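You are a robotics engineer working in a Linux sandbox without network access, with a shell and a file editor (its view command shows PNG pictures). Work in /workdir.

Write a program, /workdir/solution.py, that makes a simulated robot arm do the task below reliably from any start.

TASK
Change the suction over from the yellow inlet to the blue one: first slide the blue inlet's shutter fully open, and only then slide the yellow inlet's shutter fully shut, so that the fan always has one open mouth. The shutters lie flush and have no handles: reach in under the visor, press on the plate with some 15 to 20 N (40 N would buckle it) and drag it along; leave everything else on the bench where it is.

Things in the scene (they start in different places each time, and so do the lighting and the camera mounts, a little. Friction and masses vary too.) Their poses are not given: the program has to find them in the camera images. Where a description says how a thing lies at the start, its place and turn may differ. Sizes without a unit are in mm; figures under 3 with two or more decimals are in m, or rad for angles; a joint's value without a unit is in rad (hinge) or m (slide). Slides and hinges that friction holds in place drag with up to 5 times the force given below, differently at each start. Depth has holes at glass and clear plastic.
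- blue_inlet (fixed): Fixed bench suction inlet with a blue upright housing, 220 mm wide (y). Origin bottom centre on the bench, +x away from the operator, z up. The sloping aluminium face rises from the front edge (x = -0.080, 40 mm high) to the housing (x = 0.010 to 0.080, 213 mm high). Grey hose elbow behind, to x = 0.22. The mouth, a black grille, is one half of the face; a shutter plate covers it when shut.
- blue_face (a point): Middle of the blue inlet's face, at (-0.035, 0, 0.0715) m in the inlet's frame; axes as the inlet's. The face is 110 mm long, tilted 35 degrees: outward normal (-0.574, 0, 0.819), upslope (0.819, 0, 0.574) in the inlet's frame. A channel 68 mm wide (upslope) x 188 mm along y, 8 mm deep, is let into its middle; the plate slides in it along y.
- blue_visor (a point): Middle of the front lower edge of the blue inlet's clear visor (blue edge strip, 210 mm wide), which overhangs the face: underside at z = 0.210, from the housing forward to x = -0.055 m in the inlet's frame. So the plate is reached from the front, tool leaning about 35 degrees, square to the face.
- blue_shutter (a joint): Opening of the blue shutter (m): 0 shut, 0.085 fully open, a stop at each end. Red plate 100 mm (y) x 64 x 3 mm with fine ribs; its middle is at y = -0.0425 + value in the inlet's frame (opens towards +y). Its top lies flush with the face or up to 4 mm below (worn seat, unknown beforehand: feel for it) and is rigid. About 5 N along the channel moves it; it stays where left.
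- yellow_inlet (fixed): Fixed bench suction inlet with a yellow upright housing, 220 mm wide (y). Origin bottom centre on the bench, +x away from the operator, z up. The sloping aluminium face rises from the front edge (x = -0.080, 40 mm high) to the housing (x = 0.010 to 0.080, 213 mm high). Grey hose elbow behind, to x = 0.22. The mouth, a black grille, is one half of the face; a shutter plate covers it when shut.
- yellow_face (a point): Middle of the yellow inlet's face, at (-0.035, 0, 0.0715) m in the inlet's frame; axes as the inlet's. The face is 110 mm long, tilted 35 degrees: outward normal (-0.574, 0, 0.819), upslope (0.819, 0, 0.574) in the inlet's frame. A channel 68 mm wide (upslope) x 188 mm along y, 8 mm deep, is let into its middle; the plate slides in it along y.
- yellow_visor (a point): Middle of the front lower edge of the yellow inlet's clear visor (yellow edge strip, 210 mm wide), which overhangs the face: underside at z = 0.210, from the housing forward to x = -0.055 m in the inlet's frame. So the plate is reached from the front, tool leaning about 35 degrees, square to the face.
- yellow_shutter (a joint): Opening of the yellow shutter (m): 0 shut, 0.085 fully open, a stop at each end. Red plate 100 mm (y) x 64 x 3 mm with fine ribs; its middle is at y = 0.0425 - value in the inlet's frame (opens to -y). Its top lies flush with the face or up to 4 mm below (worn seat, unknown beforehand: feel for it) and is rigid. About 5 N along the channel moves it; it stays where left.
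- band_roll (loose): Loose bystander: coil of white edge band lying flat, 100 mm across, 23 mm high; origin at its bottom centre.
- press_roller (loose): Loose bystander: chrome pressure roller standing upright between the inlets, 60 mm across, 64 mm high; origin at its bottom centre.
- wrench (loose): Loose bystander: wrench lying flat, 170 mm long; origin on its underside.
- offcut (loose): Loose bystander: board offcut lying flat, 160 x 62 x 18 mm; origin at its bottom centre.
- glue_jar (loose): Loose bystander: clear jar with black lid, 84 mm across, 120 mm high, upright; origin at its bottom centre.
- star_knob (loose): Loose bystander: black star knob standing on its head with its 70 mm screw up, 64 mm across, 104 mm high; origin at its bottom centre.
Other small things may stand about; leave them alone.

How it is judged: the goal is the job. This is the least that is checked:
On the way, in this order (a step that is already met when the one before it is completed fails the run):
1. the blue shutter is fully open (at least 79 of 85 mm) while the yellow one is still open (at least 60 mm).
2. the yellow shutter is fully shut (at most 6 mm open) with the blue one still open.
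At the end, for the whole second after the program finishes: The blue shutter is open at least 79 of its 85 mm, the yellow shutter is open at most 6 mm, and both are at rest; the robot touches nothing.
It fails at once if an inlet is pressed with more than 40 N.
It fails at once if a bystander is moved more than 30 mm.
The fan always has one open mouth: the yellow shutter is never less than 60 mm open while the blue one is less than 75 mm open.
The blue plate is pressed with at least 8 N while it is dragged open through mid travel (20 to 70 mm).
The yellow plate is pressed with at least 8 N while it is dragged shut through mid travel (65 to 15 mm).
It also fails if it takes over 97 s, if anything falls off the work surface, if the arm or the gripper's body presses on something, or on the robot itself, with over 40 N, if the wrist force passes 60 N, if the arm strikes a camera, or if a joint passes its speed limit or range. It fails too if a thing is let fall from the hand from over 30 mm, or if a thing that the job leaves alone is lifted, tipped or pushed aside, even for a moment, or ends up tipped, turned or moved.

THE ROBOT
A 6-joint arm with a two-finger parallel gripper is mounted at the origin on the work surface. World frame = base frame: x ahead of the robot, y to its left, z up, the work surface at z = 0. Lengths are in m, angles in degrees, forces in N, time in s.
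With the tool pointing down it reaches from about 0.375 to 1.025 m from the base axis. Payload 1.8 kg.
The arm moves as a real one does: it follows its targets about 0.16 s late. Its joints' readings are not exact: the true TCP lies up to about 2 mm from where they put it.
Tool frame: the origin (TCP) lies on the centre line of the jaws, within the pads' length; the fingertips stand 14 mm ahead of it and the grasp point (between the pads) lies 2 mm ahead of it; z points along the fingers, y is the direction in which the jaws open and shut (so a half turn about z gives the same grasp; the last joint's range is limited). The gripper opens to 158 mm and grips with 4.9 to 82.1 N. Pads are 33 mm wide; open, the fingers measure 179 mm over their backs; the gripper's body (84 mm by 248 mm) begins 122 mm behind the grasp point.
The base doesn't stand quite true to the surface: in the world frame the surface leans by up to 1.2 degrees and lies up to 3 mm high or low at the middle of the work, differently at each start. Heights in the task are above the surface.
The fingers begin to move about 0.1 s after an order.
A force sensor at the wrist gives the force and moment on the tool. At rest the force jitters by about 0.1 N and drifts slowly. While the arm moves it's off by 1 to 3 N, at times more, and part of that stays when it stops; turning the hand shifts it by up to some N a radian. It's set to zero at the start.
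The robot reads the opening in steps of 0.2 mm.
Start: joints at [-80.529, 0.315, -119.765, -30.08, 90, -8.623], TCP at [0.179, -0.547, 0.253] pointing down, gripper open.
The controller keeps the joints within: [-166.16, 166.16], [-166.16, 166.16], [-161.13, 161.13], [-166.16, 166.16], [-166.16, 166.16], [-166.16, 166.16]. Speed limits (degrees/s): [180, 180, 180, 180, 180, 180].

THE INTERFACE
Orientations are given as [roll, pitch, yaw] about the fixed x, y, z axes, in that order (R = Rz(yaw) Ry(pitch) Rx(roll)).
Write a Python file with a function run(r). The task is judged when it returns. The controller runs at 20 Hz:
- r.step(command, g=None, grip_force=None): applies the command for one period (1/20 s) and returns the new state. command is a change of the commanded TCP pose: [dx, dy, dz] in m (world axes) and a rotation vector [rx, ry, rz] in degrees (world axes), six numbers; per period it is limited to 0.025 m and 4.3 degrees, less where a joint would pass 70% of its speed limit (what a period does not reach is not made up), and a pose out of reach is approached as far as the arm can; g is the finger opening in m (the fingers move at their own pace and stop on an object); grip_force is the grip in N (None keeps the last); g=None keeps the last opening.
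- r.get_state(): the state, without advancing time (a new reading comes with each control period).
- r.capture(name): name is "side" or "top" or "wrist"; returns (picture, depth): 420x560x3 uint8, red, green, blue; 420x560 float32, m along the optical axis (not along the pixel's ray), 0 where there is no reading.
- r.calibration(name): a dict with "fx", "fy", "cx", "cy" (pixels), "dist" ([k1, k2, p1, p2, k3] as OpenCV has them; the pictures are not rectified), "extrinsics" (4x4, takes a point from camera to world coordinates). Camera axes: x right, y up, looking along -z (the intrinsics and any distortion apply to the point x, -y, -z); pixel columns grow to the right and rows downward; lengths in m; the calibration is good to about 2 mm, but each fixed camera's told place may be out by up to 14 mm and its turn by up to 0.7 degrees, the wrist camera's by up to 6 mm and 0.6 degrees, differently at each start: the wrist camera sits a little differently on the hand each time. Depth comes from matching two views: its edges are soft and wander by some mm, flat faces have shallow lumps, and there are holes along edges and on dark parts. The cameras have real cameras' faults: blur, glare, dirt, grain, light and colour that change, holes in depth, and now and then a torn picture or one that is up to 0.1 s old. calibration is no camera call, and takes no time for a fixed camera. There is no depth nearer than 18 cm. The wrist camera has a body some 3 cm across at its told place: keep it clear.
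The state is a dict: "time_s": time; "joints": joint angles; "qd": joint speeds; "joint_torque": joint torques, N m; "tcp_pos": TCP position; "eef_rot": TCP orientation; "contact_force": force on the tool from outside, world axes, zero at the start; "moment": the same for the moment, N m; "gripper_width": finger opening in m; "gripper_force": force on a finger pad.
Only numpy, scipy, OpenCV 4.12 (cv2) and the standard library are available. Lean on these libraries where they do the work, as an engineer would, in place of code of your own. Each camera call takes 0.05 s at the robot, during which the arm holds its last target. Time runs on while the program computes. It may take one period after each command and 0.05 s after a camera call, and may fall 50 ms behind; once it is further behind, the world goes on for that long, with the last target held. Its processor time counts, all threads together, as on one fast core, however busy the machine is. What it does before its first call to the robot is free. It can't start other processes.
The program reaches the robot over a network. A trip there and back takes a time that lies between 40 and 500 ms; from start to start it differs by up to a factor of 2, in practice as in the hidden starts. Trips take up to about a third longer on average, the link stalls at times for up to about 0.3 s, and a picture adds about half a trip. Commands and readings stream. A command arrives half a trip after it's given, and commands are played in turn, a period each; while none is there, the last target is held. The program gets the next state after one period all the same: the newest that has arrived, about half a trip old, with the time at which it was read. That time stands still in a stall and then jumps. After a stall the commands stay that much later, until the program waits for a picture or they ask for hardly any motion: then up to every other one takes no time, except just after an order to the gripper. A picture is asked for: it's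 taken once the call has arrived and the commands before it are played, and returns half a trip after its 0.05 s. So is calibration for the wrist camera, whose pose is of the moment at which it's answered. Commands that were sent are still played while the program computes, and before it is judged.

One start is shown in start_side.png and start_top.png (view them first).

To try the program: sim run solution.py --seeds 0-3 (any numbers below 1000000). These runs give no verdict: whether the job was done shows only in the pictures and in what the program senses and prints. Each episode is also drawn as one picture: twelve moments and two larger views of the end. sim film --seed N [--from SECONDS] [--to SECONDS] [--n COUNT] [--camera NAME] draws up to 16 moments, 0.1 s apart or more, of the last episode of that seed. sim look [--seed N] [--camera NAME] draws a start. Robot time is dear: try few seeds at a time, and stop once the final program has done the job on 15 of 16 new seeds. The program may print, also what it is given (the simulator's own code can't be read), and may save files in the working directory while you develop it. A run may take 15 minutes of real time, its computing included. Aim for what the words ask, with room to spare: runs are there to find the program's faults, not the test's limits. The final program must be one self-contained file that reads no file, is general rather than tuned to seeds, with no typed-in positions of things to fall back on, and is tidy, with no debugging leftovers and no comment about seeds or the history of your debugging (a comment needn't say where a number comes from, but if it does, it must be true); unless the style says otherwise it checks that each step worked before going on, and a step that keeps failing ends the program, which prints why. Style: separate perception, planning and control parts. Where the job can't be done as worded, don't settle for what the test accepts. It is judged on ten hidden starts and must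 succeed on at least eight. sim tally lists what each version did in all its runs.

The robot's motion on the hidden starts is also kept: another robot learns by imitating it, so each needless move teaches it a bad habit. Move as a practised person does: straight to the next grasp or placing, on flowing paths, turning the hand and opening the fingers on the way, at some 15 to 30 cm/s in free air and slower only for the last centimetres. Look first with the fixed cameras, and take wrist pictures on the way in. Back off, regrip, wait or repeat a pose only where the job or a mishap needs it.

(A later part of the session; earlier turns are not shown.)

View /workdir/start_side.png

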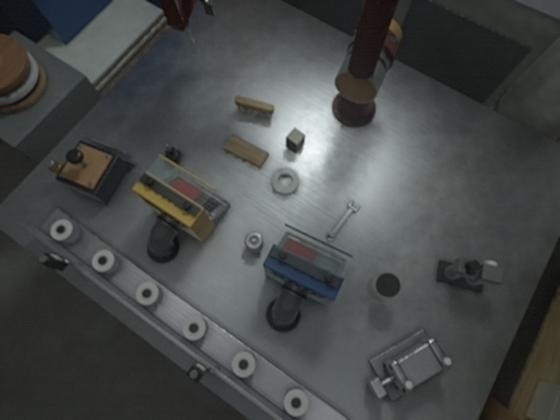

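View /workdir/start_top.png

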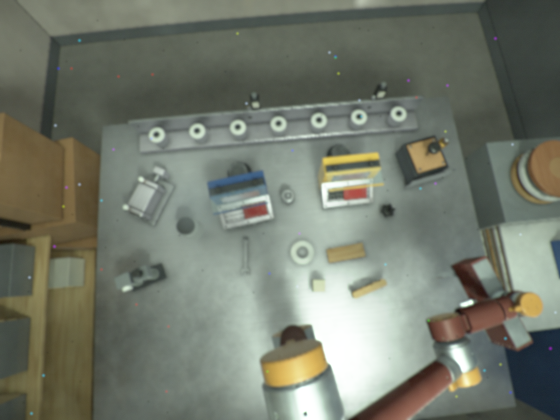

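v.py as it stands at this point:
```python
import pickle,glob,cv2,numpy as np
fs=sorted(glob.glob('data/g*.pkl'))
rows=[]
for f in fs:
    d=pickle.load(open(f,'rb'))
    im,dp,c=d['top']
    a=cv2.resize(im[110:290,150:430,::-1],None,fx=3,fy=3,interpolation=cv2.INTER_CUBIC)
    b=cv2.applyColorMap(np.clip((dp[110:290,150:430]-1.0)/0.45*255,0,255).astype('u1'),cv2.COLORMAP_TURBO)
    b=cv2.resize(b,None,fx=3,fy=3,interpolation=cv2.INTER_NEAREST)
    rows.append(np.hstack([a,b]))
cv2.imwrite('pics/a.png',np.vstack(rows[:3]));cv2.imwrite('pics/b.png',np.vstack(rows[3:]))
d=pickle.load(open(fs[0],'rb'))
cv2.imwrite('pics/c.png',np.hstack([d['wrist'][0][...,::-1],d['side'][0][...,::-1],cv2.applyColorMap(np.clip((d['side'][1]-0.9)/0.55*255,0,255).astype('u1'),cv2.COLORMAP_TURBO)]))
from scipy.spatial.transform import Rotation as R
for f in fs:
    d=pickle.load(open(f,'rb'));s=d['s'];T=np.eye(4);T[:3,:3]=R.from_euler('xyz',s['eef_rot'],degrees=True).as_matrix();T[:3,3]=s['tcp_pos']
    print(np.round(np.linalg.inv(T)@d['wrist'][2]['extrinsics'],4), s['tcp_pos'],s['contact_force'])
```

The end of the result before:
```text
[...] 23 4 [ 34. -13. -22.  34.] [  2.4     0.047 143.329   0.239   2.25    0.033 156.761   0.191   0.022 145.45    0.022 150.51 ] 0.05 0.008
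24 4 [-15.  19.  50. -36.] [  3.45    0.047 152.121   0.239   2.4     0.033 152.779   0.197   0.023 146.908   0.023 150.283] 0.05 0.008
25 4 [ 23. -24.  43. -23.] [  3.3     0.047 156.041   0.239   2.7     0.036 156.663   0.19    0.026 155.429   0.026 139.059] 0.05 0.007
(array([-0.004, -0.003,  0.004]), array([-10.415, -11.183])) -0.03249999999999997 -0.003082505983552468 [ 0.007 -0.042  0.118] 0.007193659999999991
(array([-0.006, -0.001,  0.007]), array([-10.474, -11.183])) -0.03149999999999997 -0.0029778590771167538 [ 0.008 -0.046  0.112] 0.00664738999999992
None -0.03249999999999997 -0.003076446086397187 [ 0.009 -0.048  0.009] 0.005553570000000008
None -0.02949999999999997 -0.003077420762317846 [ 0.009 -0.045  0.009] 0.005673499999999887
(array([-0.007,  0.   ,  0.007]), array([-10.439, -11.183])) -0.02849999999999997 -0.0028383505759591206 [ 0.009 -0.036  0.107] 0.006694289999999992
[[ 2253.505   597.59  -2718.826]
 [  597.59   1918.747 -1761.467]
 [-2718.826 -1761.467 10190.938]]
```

```bash
cd /workdir; cat > dl.py <<'E'
import pickle,sys,numpy as np
from scipy.spatial.transform import Rotation as R
np.set_printoptions(precision=1,suppress=True,linewidth=200,floatmode='fixed')
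log,pics=pickle.load(open(sys.argv[1],'rb'));st=int(sys.argv[2])
for a,b,M,o,z,dist in pics[-1][1]:
    print('drag',dist)
    for i in range(a-6,min(b+8,len(log)),st):
        c,d,s=log[i];tip=s['tcp_pos']+R.from_euler('xyz',s['eef_rot'],degrees=True).apply([0,0,.014])
        print(i,'%.2f'%s['time_s'],'cmd',(c-log[a][0])@M*1e3,'tip',(tip-o)@M*1e3,'F',(s['contact_force']-z)@M,'*' if i==b else '')
E
cat > pl.py <<'E'
import pickle,sys,numpy as np,cv2
from scipy.spatial.transform import Rotation as R
rows=[]
for f in sys.argv[1:]:
    log,pics=pickle.load(open(f,'rb'));row=[]
    for a,b,M,o,z,dist in pics[-1][1][:2]:
        im=np.full((260,700,3),255,'u1');L=log[a-10:b+12]
        t=np.array([l[2]['time_s'] for l in L]);t-=t[0];F=(np.array([l[2]['contact_force'] for l in L])-z)@M
        tip=np.array([l[2]['tcp_pos']+R.from_euler('xyz',l[2]['eef_rot'],degrees=True).apply([0,0,.014]) for l in L]);tip=(tip-o)@M*1e3
        for v in(0,10,15,20,30,40): cv2.line(im,(0,220-v*5),(700,220-v*5),(200,200,200));cv2.putText(im,str(v),(680,220-v*5),0,.35,(0,0,0))
        for s in range(10):cv2.line(im,(s*75,215),(s*75,225),(0,0,0))
        for v,c in((F[:,2],(0,0,255)),(-F[:,1],(255,0,0)),(F[:,0],(0,160,0)),((tip[:,1]-tip[10,1])/2.5,(0,0,0))):
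            cv2.polylines(im,[np.c_[t*75,220-v*5].astype('i4')],False,c,1,cv2.LINE_AA)
        k=(tip[:,1]-tip[10,1]>5)&(tip[:,1]-tip[10,1]<dist*1e3-5)
        print(f,'T %.1f'%t[-1],'Fn %.1f..%.1f'%(F[k,2].min(),F[k,2].max()) if k.any() else '','Fn max %.1f'%F[:,2].max(),'drag %.1f'%np.median(-F[k,1]),'|F| %.1f'%np.linalg.norm(F,axis=1).max(),'travel-dist %.1f'%(tip[-13,1]-tip[10,1]-dist*1e3),'u',tip[[10,-13],0].round(1),'n',tip[[10,-13],2].round(1))
        cv2.putText(im,f,(5,12),0,.4,(0,0,0));row.append(im)
    while len(row)<2: row.append(np.zeros((260,700,3),'u1'))
    rows.append(np.hstack(row))
cv2.imwrite('pics/a.png',np.vstack(rows))
E
sim run dev.py --seeds 0-1; python3 pl.py $(ls data/r*|tail -2)
```

View /workdir/pics/a.png

```text
seed 0: ran (26.56 s, 0.06 s of it while the program computed)
  peaks (forces smoothed over 0.04 s; joint_speed as a share of its limit): {'wrist_N': 29.56, 'joint_speed': 0.47}
  printed:
    blue plate -0.03149999999999997 height -0.0036549512503941143 touch [-0.0006 -0.0412 -0.0066] 132
    blue plate is 4.0 mm from its stop [-0.0009  0.0329 -0.0069] 238
    [0.6384 0.2362 0.0012] [-0.0041  0.0034  0.0095] [-10.9735 -10.3342]
    yellow plate -0.03849999999999998 height -0.006838741483388127 touch [-0.0005 -0.048  -0.0095] 354
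    yellow plate is -3.0 mm from its stop [-0.0001  0.0351 -0.0099] 467
    [ 0.6393 -0.1613  0.0047] [ 0.0006 -0.01    0.0009] [4.2918 4.2893]
    /workdir/data/r027.pkl
seed 1: ran (36.58 s, 0.07 s of it while the program computed)
  peaks (forces smoothed over 0.04 s; joint_speed as a share of its limit): {'wrist_N': 34.32, 'joint_speed': 0.45}
  printed:
    blue plate -0.04249999999999998 height -0.005131929869551929 touch [-0.0004 -0.0519 -0.0056] 102
    blue plate is 13.0 mm from its stop [ 0.001   0.0381 -0.0059] 290
    blue plate 0.02950000000000008 height -0.005131929869551929 touch [-0.0007  0.0196 -0.0059] 333
    blue plate is 3.0 mm from its stop [-0.0006  0.0292 -0.0058] 416
    [ 0.6595 -0.1802 -0.0086] [ 0.0056 -0.0052  0.0103] [8.7827 9.5411]
    yellow plate -0.04049999999999998 height -0.0044064170848313955 touch [-0.0005 -0.0504 -0.0057] 519
    yellow plate is 4.0 mm from its stop [-0.001   0.032  -0.0053] 655
    [0.679  0.2264 0.0027] [ 0.001   0.0063 -0.0015] [-3.5716 -3.0862]
    /workdir/data/r028.pkl
seed 0 drawn, picture: /workdir/pics/film_29_0.png
seed 1 drawn, picture: /workdir/pics/film_29_1.png
2 run
data/r027.pkl T 6.5 Fn -0.4..25.1 Fn max 25.1 drag 12.5 |F| 30.3 travel-dist 0.1 u [-0.6 -0.9] n [-6.6 -6.9]
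data/r027.pkl T 6.9 Fn 17.8..22.4 Fn max 28.2 drag 5.4 |F| 29.5 travel-dist 2.1 u [-0.5 -0.1] n [-9.5 -9.9]
data/r028.pkl T 10.7 Fn 10.7..26.0 Fn max 31.6 drag 12.2 |F| 34.3 travel-dist 5.1 u [-0.4  1. ] n [-5.6 -5.9]
data/r028.pkl T 5.4 Fn 23.6..23.9 Fn max 33.0 drag 12.1 |F| 34.6 travel-dist -3.3 u [-0.7 -0.6] n [-5.9 -5.8]
```

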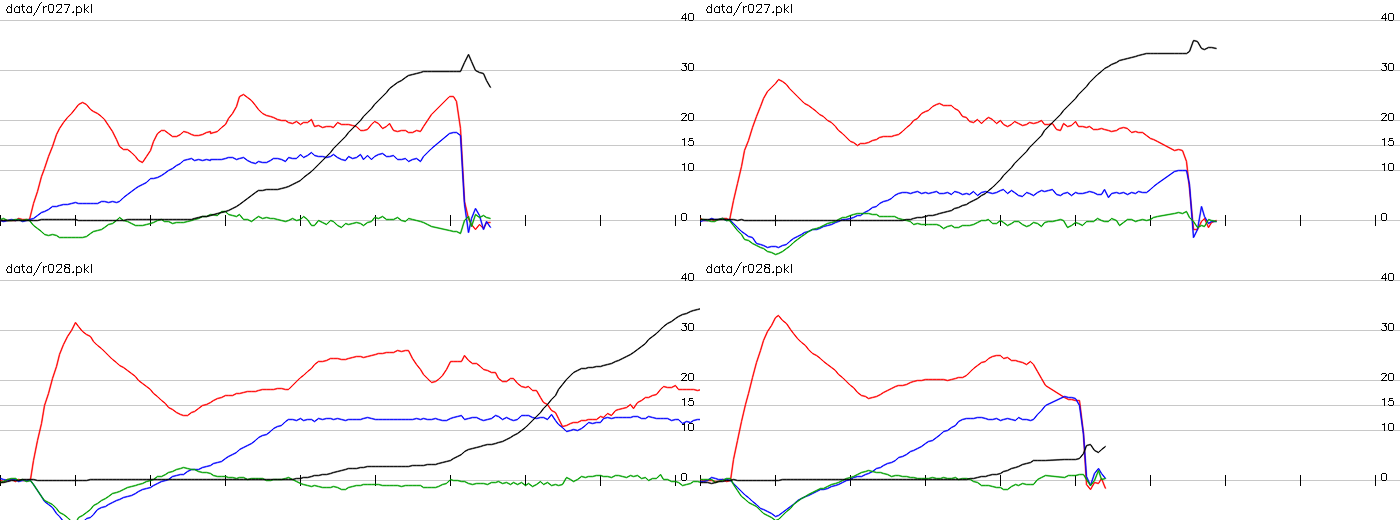

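```bash
cd /workdir; python3 dl.py data/r028.pkl 1 | head -205; python3 - <<'E'
import pickle,cv2,numpy as np
o=[]
for f in('data/r027.pkl','data/r028.pkl'):
    w=[p for p in pickle.load(open(f,'rb'))[1] if p[0]=='wrist'];o+=w[:4] if len(w)==4 else [w[0],w[2],w[3],w[4]]
cv2.imwrite('pics/b.png',np.vstack([np.hstack([p[1][:340,:,::-1] for p in o[i:i+2]]+[cv2.applyColorMap(np.clip((o[i+1][2][:340]-.2)/.08*255,0,255).astype('u1'),cv2.COLORMAP_TURBO)]) for i in(0,2,4,6)]))
E
```

View /workdir/pics/b.png

```text
drag 0.08499999999999999
96 5.58 cmd [ 1.3 -0.0  1.9] tip [ -0.5 -52.3  -3.8] F [ 0.3 -0.1 -0.2] 
97 5.62 cmd [1.3 0.0 1.6] tip [ -0.4 -52.0  -4.2] F [-0.1  0.3  0.1] 
98 5.67 cmd [1.3 0.0 1.2] tip [ -0.3 -51.9  -4.6] F [ 0.1  0.2 -0.1] 
99 5.72 cmd [1.3 0.0 0.9] tip [ -0.4 -51.9  -5.0] F [-0.2  0.1 -0.0] 
100 5.78 cmd [1.3 0.0 0.5] tip [ -0.4 -51.9  -5.4] F [-0.1  0.2  0.1] 
101 5.83 cmd [1.3 0.0 0.2] tip [ -0.4 -51.9  -5.6] F [-1.0  0.9  3.9] 
102 5.88 cmd [0.0 0.0 0.0] tip [ -0.4 -51.9  -5.6] F [-2.1  2.1  7.8] 
103 5.92 cmd [-0.8  0.0 -0.1] tip [ -0.4 -52.0  -5.7] F [-3.2  3.3 11.2] 
104 5.97 cmd [-1.3  0.1 -0.3] tip [ -0.4 -52.0  -5.7] F [-4.1  4.2 14.9] 
105 6.03 cmd [-1.6  0.3 -0.5] tip [ -0.4 -52.0  -5.8] F [-4.6  4.9 17.3] 
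106 6.08 cmd [-1.7  0.7 -0.7] tip [ -0.3 -52.0  -5.8] F [-4.9  5.5 20.3] 
107 6.12 cmd [-2.1  1.1 -0.9] tip [ -0.3 -52.0  -5.8] F [-5.7  6.7 22.6] 
108 6.17 cmd [-2.7  1.3 -0.9] tip [ -0.3 -52.0  -5.9] F [-6.5  7.4 25.1] 
109 6.22 cmd [-3.3  1.3 -0.9] tip [ -0.3 -52.0  -5.9] F [-6.9  8.3 27.1] 
110 6.28 cmd [-3.8  1.3 -0.9] tip [ -0.3 -52.0  -5.9] F [-7.5  8.7 28.8] 
111 6.33 cmd [-4.1  1.3 -0.9] tip [ -0.3 -52.0  -5.9] F [-8.2  9.3 30.0] 
112 6.38 cmd [-4.6  1.3 -1.0] tip [ -0.3 -52.0  -5.9] F [-8.8 10.1 31.6] 
113 6.42 cmd [-5.2  1.3 -0.9] tip [ -0.3 -52.0  -5.9] F [-7.6  9.3 30.6] 
114 6.47 cmd [-5.6  1.3 -0.9] tip [ -0.3 -52.0  -5.9] F [-7.0  8.4 29.7] 
115 6.53 cmd [-5.9  1.3 -0.9] tip [ -0.3 -52.0  -5.9] F [-6.5  7.7 29.1] 
116 6.58 cmd [-6.1  1.3 -0.8] tip [ -0.3 -51.9  -5.8] F [-6.0  7.5 28.8] 
117 6.62 cmd [-6.3  1.3 -0.8] tip [ -0.3 -51.9  -5.8] F [-5.1  6.8 27.6] 
118 6.67 cmd [-6.5  1.3 -0.7] tip [ -0.4 -51.9  -5.8] F [-4.7  6.0 26.9] 
119 6.72 cmd [-6.7  1.3 -0.7] tip [ -0.4 -51.9  -5.8] F [-4.0  5.4 26.4] 
120 6.78 cmd [-6.8  1.3 -0.6] tip [ -0.4 -51.9  -5.8] F [-3.7  5.2 25.5] 
121 6.83 cmd [-7.0  1.3 -0.6] tip [ -0.4 -51.9  -5.8] F [-3.3  4.8 24.8] 
122 6.88 cmd [-7.0  1.3 -0.6] tip [ -0.4 -51.9  -5.8] F [-2.8  4.5 24.1] 
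123 6.92 cmd [-7.1  1.4 -0.6] tip [ -0.4 -51.9  -5.7] F [-2.6  4.2 23.5] 
124 6.97 cmd [-7.2  1.5 -0.6] tip [ -0.4 -51.9  -5.7] F [-2.3  3.8 23.0] 
125 7.03 cmd [-7.3  1.7 -0.6] tip [ -0.4 -51.8  -5.7] F [-1.9  3.5 22.4] 
126 7.08 cmd [-7.3  1.9 -0.6] tip [ -0.4 -51.8  -5.7] F [-1.5  3.3 21.9] 
127 7.12 cmd [-7.2  2.2 -0.6] tip [ -0.4 -51.8  -5.7] F [-1.3  3.1 21.4] 
128 7.17 cmd [-7.2  2.5 -0.7] tip [ -0.4 -51.8  -5.7] F [-1.2  2.8 20.7] 
129 7.22 cmd [-7.3  3.0 -0.8] tip [ -0.4 -51.8  -5.7] F [-1.0  2.3 20.0] 
130 7.28 cmd [-7.3  3.4 -0.9] tip [ -0.4 -51.8  -5.7] F [-0.7  1.9 19.3] 
131 7.33 cmd [-7.3  3.9 -1.1] tip [ -0.4 -51.8  -5.7] F [-0.4  1.7 18.7] 
132 7.38 cmd [-7.2  4.3 -1.2] tip [ -0.4 -51.8  -5.7] F [-0.1  1.5 18.0] 
133 7.42 cmd [-7.2  4.8 -1.3] tip [ -0.4 -51.8  -5.6] F [ 0.2  1.0 17.3] 
134 7.47 cmd [-7.1  5.2 -1.4] tip [ -0.4 -51.8  -5.6] F [ 0.8  0.7 16.7] 
135 7.53 cmd [-7.0  5.7 -1.5] tip [ -0.4 -51.8  -5.6] F [ 0.8  0.3 15.8] 
136 7.58 cmd [-6.9  6.1 -1.7] tip [ -0.4 -51.8  -5.6] F [ 1.2  0.0 15.2] 
137 7.62 cmd [-6.8  6.6 -1.8] tip [ -0.4 -51.8  -5.6] F [ 1.4 -0.2 14.6] 
138 7.67 cmd [-6.7  7.0 -2.0] tip [ -0.5 -51.8  -5.6] F [ 1.8 -0.8 14.0] 
139 7.72 cmd [-6.6  7.4 -2.1] tip [ -0.5 -51.8  -5.6] F [ 2.1 -0.9 13.4] 
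140 7.78 cmd [-6.4  7.8 -2.2] tip [ -0.5 -51.8  -5.5] F [ 2.3 -1.1 13.1] 
141 7.83 cmd [-6.3  8.1 -2.3] tip [ -0.5 -51.8  -5.5] F [ 2.5 -1.0 12.9] 
142 7.88 cmd [-6.1  8.3 -2.4] tip [ -0.5 -51.8  -5.5] F [ 2.3 -1.6 12.9] 
143 7.92 cmd [-6.0  8.6 -2.5] tip [ -0.5 -51.8  -5.5] F [ 2.1 -2.0 13.5] 
144 7.97 cmd [-5.9  8.9 -2.6] tip [ -0.5 -51.8  -5.5] F [ 2.1 -2.2 13.8] 
145 8.03 cmd [-5.8  9.3 -2.7] tip [ -0.5 -51.8  -5.5] F [ 1.7 -2.1 14.3] 
146 8.07 cmd [-5.7  9.7 -2.8] tip [ -0.4 -51.8  -5.6] F [ 1.5 -2.4 14.8] 
147 8.12 cmd [-5.6 10.2 -2.9] tip [ -0.4 -51.8  -5.6] F [ 1.5 -2.8 15.0] 
148 8.18 cmd [-5.5 10.6 -3.1] tip [ -0.4 -51.8  -5.6] F [ 1.2 -2.9 15.6] 
149 8.22 cmd [-5.4 11.1 -3.2] tip [ -0.4 -51.8  -5.6] F [ 0.9 -3.2 15.9] 
150 8.28 cmd [-5.4 11.5 -3.3] tip [ -0.4 -51.8  -5.6] F [ 0.7 -3.5 16.2] 
151 8.32 cmd [-5.3 12.0 -3.5] tip [ -0.4 -51.7  -5.6] F [ 0.7 -3.8 16.4] 
152 8.38 cmd [-5.3 12.4 -3.6] tip [ -0.4 -51.7  -5.6] F [ 0.7 -4.3 16.9] 
153 8.43 cmd [-5.1 12.9 -3.7] tip [ -0.4 -51.7  -5.6] F [ 0.6 -4.8 16.9] 
154 8.47 cmd [-5.1 13.3 -3.8] tip [ -0.4 -51.7  -5.6] F [ 0.4 -5.2 16.9] 
155 8.53 cmd [-5.1 13.8 -3.9] tip [ -0.4 -51.7  -5.6] F [ 0.3 -5.6 17.2] 
156 8.57 cmd [-5.0 14.2 -4.1] tip [ -0.4 -51.7  -5.6] F [ 0.4 -6.0 17.3] 
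157 8.62 cmd [-5.0 14.7 -4.2] tip [ -0.4 -51.7  -5.6] F [ 0.5 -6.5 17.4] 
158 8.68 cmd [-4.9 15.1 -4.3] tip [ -0.4 -51.7  -5.6] F [ 0.1 -6.9 17.6] 
159 8.72 cmd [-4.8 15.6 -4.4] tip [ -0.4 -51.7  -5.6] F [ 0.3 -7.4 17.7] 
160 8.78 cmd [-4.8 16.0 -4.5] tip [ -0.4 -51.7  -5.6] F [ 0.2 -7.9 17.8] 
161 8.82 cmd [-4.7 16.5 -4.6] tip [ -0.4 -51.7  -5.6] F [ 0.3 -8.4 18.0] 
162 8.88 cmd [-4.7 16.9 -4.7] tip [ -0.4 -51.7  -5.6] F [ 0.2 -8.8 18.1] 
163 8.93 cmd [-4.6 17.4 -4.8] tip [ -0.4 -51.7  -5.6] F [-0.0 -9.1 18.2] 
164 8.97 cmd [-4.6 17.8 -5.0] tip [ -0.4 -51.6  -5.5] F [-0.0 -9.7 18.2] 
165 9.03 cmd [-4.6 18.3 -5.1] tip [ -0.4 -51.6  -5.5] F [  0.1 -10.2  18.1] 
166 9.07 cmd [-4.5 18.7 -5.2] tip [ -0.4 -51.6  -5.5] F [  0.1 -10.7  18.3] 
167 9.12 cmd [-4.4 19.2 -5.3] tip [ -0.4 -51.6  -5.5] F [  0.1 -11.0  18.3] 
168 9.18 cmd [-4.3 19.6 -5.4] tip [ -0.4 -51.6  -5.5] F [  0.4 -11.6  18.1] 
169 9.22 cmd [-4.2 20.1 -5.5] tip [ -0.4 -51.6  -5.5] F [  0.5 -12.1  18.2] 
170 9.28 cmd [-4.1 20.5 -5.6] tip [ -0.4 -51.5  -5.5] F [  0.1 -12.0  18.9] 
171 9.32 cmd [-4.1 21.0 -5.7] tip [ -0.4 -51.2  -5.5] F [ -0.3 -12.0  19.8] 
172 9.38 cmd [-4.0 21.4 -5.8] tip [ -0.4 -51.0  -5.6] F [ -0.7 -12.4  20.5] 
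173 9.43 cmd [-4.1 21.9 -5.8] tip [ -0.4 -50.7  -5.6] F [ -0.8 -11.8  21.0] 
174 9.47 cmd [-4.0 22.3 -5.9] tip [ -0.4 -50.5  -5.6] F [ -1.1 -12.1  21.6] 
175 9.53 cmd [-4.0 22.6 -5.9] tip [ -0.4 -50.2  -5.6] F [ -1.4 -12.1  22.2] 
176 9.57 cmd [-4.0 23.1 -5.9] tip [ -0.4 -49.9  -5.6] F [ -1.0 -11.8  23.0] 
177 9.62 cmd [-3.9 23.7 -5.8] tip [ -0.4 -49.6  -5.6] F [ -1.4 -12.3  23.6] 
178 9.68 cmd [-3.9 24.1 -5.7] tip [ -0.3 -49.3  -5.6] F [ -1.5 -12.1  23.6] 
179 9.72 cmd [-3.9 24.6 -5.6] tip [ -0.3 -49.0  -5.6] F [ -1.6 -12.4  23.9] 
180 9.78 cmd [-3.9 24.9 -5.6] tip [ -0.3 -48.7  -5.6] F [ -1.6 -12.3  24.3] 
181 9.82 cmd [-3.8 25.0 -5.5] tip [ -0.3 -48.2  -5.6] F [ -1.4 -12.1  24.2] 
182 9.88 cmd [-3.7 25.1 -5.4] tip [ -0.3 -47.7  -5.6] F [ -1.5 -12.2  24.4] 
183 9.93 cmd [-3.7 25.2 -5.3] tip [ -0.3 -47.2  -5.6] F [ -1.9 -12.0  24.2] 
184 9.97 cmd [-3.8 25.3 -5.3] tip [ -0.3 -46.7  -5.6] F [ -1.8 -12.0  24.1] 
185 10.03 cmd [-3.8 25.5 -5.2] tip [ -0.3 -46.4  -5.6] F [ -1.6 -12.1  24.3] 
186 10.07 cmd [-3.7 25.6 -5.1] tip [ -0.3 -46.1  -5.6] F [ -1.3 -12.2  24.4] 
187 10.12 cmd [-3.6 25.6 -5.0] tip [ -0.3 -46.0  -5.6] F [ -1.2 -12.1  24.7] 
188 10.18 cmd [-3.4 25.6 -4.9] tip [ -0.3 -45.8  -5.6] F [ -1.1 -12.0  24.7] 
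189 10.22 cmd [-3.3 25.6 -4.8] tip [ -0.3 -45.6  -5.6] F [ -0.9 -12.3  24.5] 
190 10.28 cmd [-3.2 25.6 -4.7] tip [ -0.3 -45.4  -5.6] F [ -1.0 -12.4  24.6] 
191 10.32 cmd [-3.2 25.6 -4.6] tip [ -0.3 -45.3  -5.6] F [ -0.9 -12.3  24.9] 
192 10.38 cmd [-3.0 25.6 -4.5] tip [ -0.3 -45.2  -5.6] F [ -1.0 -12.1  25.1] 
193 10.43 cmd [-2.9 25.6 -4.3] tip [ -0.3 -45.2  -5.6] F [ -1.0 -12.1  25.4] 
194 10.47 cmd [-2.7 25.6 -4.2] tip [ -0.3 -45.1  -5.6] F [ -1.0 -12.2  25.3] 
195 10.53 cmd [-2.6 25.6 -4.1] tip [ -0.3 -45.1  -5.6] F [ -1.1 -12.2  25.5] 
196 10.57 cmd [-2.5 25.6 -4.0] tip [ -0.3 -45.1  -5.6] F [ -1.1 -12.1  25.6] 
197 10.62 cmd [-2.4 25.6 -3.9] tip [ -0.3 -45.1  -5.6] F [ -1.1 -12.2  25.6] 
198 10.68 cmd [-2.3 25.6 -3.8] tip [ -0.3 -45.1  -5.6] F [ -1.1 -12.2  25.8] 
199 10.72 cmd [-2.2 25.6 -3.6] tip [ -0.3 -45.0  -5.6] F [ -1.2 -12.2  25.8] 
200 10.78 cmd [-2.1 25.6 -3.5] tip [ -0.3 -45.0  -5.6] F [ -1.2 -12.1  25.8] 
201 10.82 cmd [-1.9 25.6 -3.4] tip [ -0.3 -45.0  -5.6] F [ -1.2 -12.0  26.0] 
202 10.88 cmd [-1.8 25.6 -3.3] tip [ -0.3 -44.9  -5.6] F [ -1.1 -12.1  24.2] 
203 10.93 cmd [-1.8 25.8 -3.2] tip [ -0.3 -44.9  -5.6] F [ -1.0 -12.2  23.1] 
204 10.97 cmd [-1.8 26.0 -3.2] tip [ -0.3 -44.7  -5.6] F [ -1.1 -12.2  22.1] 
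205 11.03 cmd [-1.9 26.5 -3.2] tip [ -0.3 -44.6  -5.6] F [ -1.5 -12.2  21.0] 
206 11.07 cmd [-2.0 27.0 -3.2] tip [ -0.3 -44.4  -5.6] F [ -1.5 -12.1  20.3] 
207 11.12 cmd [-2.2 27.8 -3.2] tip [ -0.3 -44.3  -5.6] F [ -1.6 -12.1  19.4] 
208 11.18 cmd [-2.3 28.6 -3.2] tip [ -0.3 -44.0  -5.6] F [ -1.6 -12.3  19.7] 
209 11.22 cmd [-2.4 29.7 -3.2] tip [ -0.3 -43.7  -5.6] F [ -1.2 -12.0  20.1] 
210 11.28 cmd [-2.3 30.8 -3.2] tip [ -0.3 -43.3  -5.6] F [ -0.9 -12.0  20.8] 
211 11.32 cmd [-2.2 32.2 -3.1] tip [ -0.3 -42.7  -5.6] F [ -0.6 -11.9  22.1] 
212 11.38 cmd [-2.0 33.4 -3.0] tip [ -0.4 -42.0  -5.6] F [  0.2 -12.2  23.7] 
213 11.43 cmd [-1.6 33.8 -2.8] tip [ -0.4 -41.2  -5.6] F [ -0.1 -12.4  23.7] 
214 11.47 cmd [-1.5 34.2 -2.7] tip [ -0.4 -40.2  -5.6] F [ -0.1 -12.7  23.6] 
215 11.53 cmd [-1.4 34.6 -2.6] tip [ -0.4 -39.1  -5.6] F [ -0.3 -13.0  23.7] 
216 11.57 cmd [-1.3 35.0 -2.5] tip [ -0.3 -37.9  -5.7] F [ -0.4 -12.1  24.9] 
217 11.62 cmd [-1.1 35.0 -2.4] tip [ -0.3 -36.9  -5.7] F [ -0.6 -12.3  23.8] 
218 11.68 cmd [-1.0 35.2 -2.3] tip [ -0.3 -36.1  -5.7] F [ -0.9 -12.5  23.4] 
219 11.72 cmd [-1.0 35.5 -2.2] tip [ -0.3 -35.5  -5.7] F [ -0.8 -12.6  23.2] 
220 11.78 cmd [-0.9 35.9 -2.2] tip [ -0.3 -35.0  -5.7] F [ -0.6 -12.0  22.6] 
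221 11.82 cmd [-0.9 36.5 -2.1] tip [ -0.3 -34.6  -5.7] F [ -0.7 -12.0  22.2] 
222 11.88 cmd [-0.8 37.3 -2.0] tip [ -0.3 -34.3  -5.6] F [ -0.9 -12.2  21.9] 
223 11.93 cmd [-0.8 38.2 -2.0] tip [ -0.3 -34.0  -5.6] F [ -0.5 -12.3  21.4] 
224 11.97 cmd [-0.8 39.2 -1.9] tip [ -0.3 -33.6  -5.7] F [ -0.6 -12.9  21.5] 
225 12.03 cmd [-0.7 40.4 -1.9] tip [ -0.3 -33.1  -5.6] F [ -0.4 -12.8  20.3] 
226 12.07 cmd [-0.7 41.8 -1.9] tip [ -0.3 -32.5  -5.6] F [ -0.7 -12.2  19.7] 
227 12.12 cmd [-0.8 43.3 -1.9] tip [ -0.3 -31.7  -5.7] F [ -0.6 -12.4  19.7] 
228 12.18 cmd [-0.8 44.9 -1.9] tip [ -0.3 -30.8  -5.6] F [ -0.8 -12.2  20.2] 
229 12.22 cmd [-0.8 46.7 -1.8] tip [ -0.3 -29.8  -5.7] F [ -0.4 -12.0  20.4] 
230 12.28 cmd [-0.7 48.7 -1.7] tip [ -0.3 -28.6  -5.7] F [ -0.8 -12.1  19.4] 
231 12.32 cmd [-0.7 50.7 -1.8] tip [ -0.3 -27.2  -5.7] F [ -0.5 -12.9  18.7] 
232 12.38 cmd [-0.8 52.7 -1.8] tip [ -0.3 -25.7  -5.6] F [ -1.0 -12.9  18.6] 
233 12.43 cmd [-1.0 54.7 -1.9] tip [ -0.3 -24.0  -5.6] F [ -0.7 -12.8  18.7] 
234 12.47 cmd [-1.0 56.7 -1.8] tip [ -0.3 -22.2  -5.7] F [ -1.3 -12.5  17.9] 
235 12.53 cmd [-1.2 58.7 -1.9] tip [ -0.3 -20.3  -5.7] F [ -0.9 -12.4  17.8] 
236 12.57 cmd [-1.2 60.7 -1.9] tip [ -0.2 -18.2  -5.6] F [ -0.4 -12.4  16.5] 
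237 12.62 cmd [-1.2 62.7 -1.9] tip [ -0.2 -16.2  -5.6] F [ -0.9 -12.5  15.5] 
238 12.68 cmd [-1.5 64.7 -2.1] tip [ -0.2 -14.1  -5.6] F [ -0.4 -12.2  15.1] 
239 12.72 cmd [-1.6 66.7 -2.1] tip [ -0.2 -11.9  -5.6] F [ -1.2 -13.1  13.8] 
240 12.78 cmd [-2.0 68.3 -2.3] tip [-0.0 -9.4 -5.6] F [ -0.9 -11.9  13.5] 
241 12.82 cmd [-2.3 69.8 -2.4] tip [ 0.2 -6.9 -5.6] F [ -1.0 -11.1  12.3] 
242 12.88 cmd [-2.5 70.7 -2.5] tip [ 0.5 -4.2 -5.6] F [ -0.8 -10.5  10.7] 
243 12.93 cmd [-2.9 70.8 -2.7] tip [ 0.8 -1.7 -5.7] F [ 0.5 -9.7 10.9] 
244 12.97 cmd [-2.7 71.1 -2.8] tip [ 0.9  0.3 -5.7] F [  0.2 -10.0  11.2] 
245 13.03 cmd [-2.9 71.4 -2.9] tip [ 1.0  1.9 -5.7] F [ -0.4 -10.0  11.6] 
246 13.07 cmd [-3.2 71.9 -3.0] tip [ 1.0  3.0 -5.7] F [ 0.1 -9.9 11.6] 
247 13.12 cmd [-3.3 72.5 -3.1] tip [ 1.0  3.6 -5.7] F [  0.7 -10.4  11.9] 
248 13.18 cmd [-3.4 73.1 -3.1] tip [ 1.0  3.8 -5.7] F [  0.5 -10.8  11.9] 
249 13.22 cmd [-3.4 73.8 -3.2] tip [ 1.0  4.1 -5.7] F [  0.7 -11.5  12.0] 
250 13.28 cmd [-3.4 74.6 -3.3] tip [ 0.9  4.3 -5.7] F [  0.8 -11.3  12.1] 
251 13.32 cmd [-3.5 75.4 -3.4] tip [ 0.9  4.6 -5.6] F [  0.9 -11.4  12.1] 
252 13.38 cmd [-3.6 76.2 -3.4] tip [ 0.9  5.0 -5.6] F [  1.0 -11.5  12.6] 
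253 13.43 cmd [-3.6 77.2 -3.5] tip [ 0.9  5.4 -5.6] F [  0.8 -12.3  12.6] 
254 13.47 cmd [-3.7 78.2 -3.5] tip [ 0.8  5.9 -5.6] F [  0.6 -12.4  13.3] 
255 13.53 cmd [-3.7 79.4 -3.6] tip [ 0.9  6.5 -5.7] F [  0.6 -12.3  13.0] 
256 13.57 cmd [-3.8 80.7 -3.7] tip [ 0.9  7.2 -5.7] F [  0.8 -12.4  13.9] 
257 13.62 cmd [-3.8 82.1 -3.7] tip [ 0.9  7.9 -5.7] F [  1.0 -12.5  14.0] 
258 13.68 cmd [-3.7 83.6 -3.7] tip [ 0.9  8.8 -5.7] F [  0.8 -12.6  14.4] 
259 13.72 cmd [-3.7 85.3 -3.7] tip [ 0.9  9.8 -5.7] F [  0.5 -12.5  14.5] 
260 13.78 cmd [-3.8 87.1 -3.8] tip [ 0.9 10.8 -5.7] F [  0.9 -12.6  15.1] 
261 13.82 cmd [-3.7 89.0 -3.8] tip [ 0.9 12.0 -5.7] F [  0.6 -12.7  14.4] 
262 13.88 cmd [-3.8 90.7 -3.8] tip [ 0.9 13.3 -5.7] F [  0.9 -12.7  15.5] 
263 13.93 cmd [-3.7 92.4 -3.8] tip [ 0.9 14.8 -5.7] F [  0.4 -12.2  16.0] 
264 13.97 cmd [-3.7 94.0 -3.8] tip [ 0.9 16.4 -5.7] F [  0.5 -12.2  16.5] 
265 14.03 cmd [-3.7 95.4 -3.8] tip [ 0.9 18.1 -5.7] F [ -0.1 -12.7  16.5] 
266 14.07 cmd [-3.8 96.7 -3.9] tip [ 0.9 19.8 -5.8] F [  0.4 -12.4  17.0] 
267 14.12 cmd [-3.7 97.9 -3.9] tip [ 0.9 21.5 -5.8] F [  0.2 -12.4  17.1] 
268 14.18 cmd [-3.7 99.0 -3.8] tip [ 0.9 23.2 -5.8] F [  1.0 -12.2  18.1] 
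269 14.22 cmd [-3.4 99.8 -3.7] tip [ 0.9 24.7 -5.8] F [  0.2 -12.3  18.7] 
270 14.28 cmd [ -3.3 100.5  -3.7] tip [ 1.0 26.2 -5.8] F [  0.1 -12.3  18.5] 
271 14.32 cmd [ -3.4 101.0  -3.7] tip [ 1.0 27.5 -5.8] F [ -0.4 -11.9  18.6] 
272 14.38 cmd [ -3.6 101.4  -3.7] tip [ 1.0 28.7 -5.8] F [ -0.3 -12.1  18.9] 
273 14.43 cmd [ -3.6 101.9  -3.7] tip [ 1.0 29.8 -5.8] F [ -0.5 -12.2  18.1] 
274 14.47 cmd [ -3.6 102.3  -3.7] tip [ 1.0 30.7 -5.9] F [ -1.0 -11.3  18.1] 
275 14.53 cmd [ -3.7 102.8  -3.8] tip [ 1.0 31.5 -5.9] F [ -0.9 -11.7  18.2] 
276 14.57 cmd [ -3.8 103.2  -3.8] tip [ 1.0 32.1 -5.9] F [ -0.7 -11.6  18.1] 
277 14.62 cmd [ -3.9 103.7  -3.8] tip [ 1.0 32.6 -5.9] F [ -0.3 -11.9  18.0] 
278 14.68 cmd [ -3.8 104.1  -3.8] tip [ 1.0 33.1 -5.9] F [ -0.3 -12.1  17.8] 
279 14.72 cmd [ -3.8 104.6  -3.8] tip [ 1.0 33.6 -5.9] F [ -0.4 -12.1  18.2] 
280 14.78 cmd [ -3.8 105.0  -3.8] tip [ 1.0 34.0 -5.9] F [ -0.1 -12.2  17.7] 
281 14.82 cmd [ -3.8 105.5  -3.8] tip [ 1.0 34.5 -5.9] F [ -0.1 -12.4  18.1] 
282 14.88 cmd [ -3.8 105.9  -3.8] tip [ 1.0 34.9 -5.9] F [  0.1 -12.3  18.3] 
283 14.93 cmd [ -3.7 106.4  -3.7] tip [ 1.0 35.4 -5.9] F [ -0.3 -12.3  18.1] 
284 14.97 cmd [ -3.8 106.8  -3.7] tip [ 1.0 35.9 -5.9] F [ -0.1 -12.2  18.3] 
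285 15.03 cmd [ -3.8 107.3  -3.7] tip [ 1.0 36.3 -5.9] F [ -0.2 -12.6  18.1] 
286 15.07 cmd [ -3.8 107.7  -3.7] tip [ 1.0 36.8 -5.9] F [ -0.0 -12.2  18.1] 
287 15.12 cmd [ -3.8 108.2  -3.7] tip [ 1.0 37.2 -5.9] F [ -0.4 -12.4  18.1] 
288 15.18 cmd [ -3.8 108.6  -3.7] tip [ 1.0 37.7 -5.9] F [ -0.4 -12.3  18.0] 
289 15.22 cmd [ -3.9 109.1  -3.7] tip [ 1.0 38.1 -5.9] F [ -0.4 -12.2  17.8] 
290 15.48 cmd [ -2.4 104.5  -1.6] tip [ 1.0 40.4 -5.9] F [ -0.2 -12.2  18.3] *
291 15.53 cmd [-0.9 99.9  1.9] tip [ 1.0 40.5 -5.9] F [ -0.2 -12.0  18.1] 
292 15.58 cmd [ 0.5 95.2  6.9] tip [ 1.0 40.5 -5.9] F [ -0.4 -12.3  18.2] 
293 15.63 cmd [ 1.8 90.5 13.4] tip [ 1.0 40.5 -5.9] F [ -0.3 -12.1  18.1] 
294 15.68 cmd [ 1.6 89.5 19.6] tip [ 1.0 40.8 -5.9] F [  0.3 -11.1  15.3] 
295 15.73 cmd [ 1.4 85.5 23.4] tip [ 1.0 42.0 -5.8] F [-0.5 -7.3  5.7] 
296 15.78 cmd [ 1.3 80.5 22.2] tip [ 1.1 46.5 -5.5] F [-0.7  2.5 -3.9] 
297 15.83 cmd [ 1.3 76.9 19.8] tip [ 1.7 45.3 -2.0] F [-0.4  1.1 -3.1] 
drag 0.012999999999999921
327 17.33 cmd [ 1.4 -0.0  2.0] tip [-1.1 18.4 -3.9] F [-0.4 -0.4 -0.3] 
Traceback (most recent call last):
  File "/workdir/dl.py", line 9, in <module>
    print(i,'%.2f'%s['time_s'],'cmd',(c-log[a][0])@M*1e3,'tip',(tip-o)@M*1e3,'F',(s['contact_force']-z)@M,'*' if i==b else '')
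    ~~~~~^^^^^^^^^^^^^^^^^^^^^^^^^^^^^^^^^^^^^^^^^^^^^^^^^^^^^^^^^^^^^^^^^^^^^^^^^^^^^^^^^^^^^^^^^^^^^^^^^^^^^^^^^^^^^^^^^^^^^
BrokenPipeError: [Errno 32] Broken pipe
```

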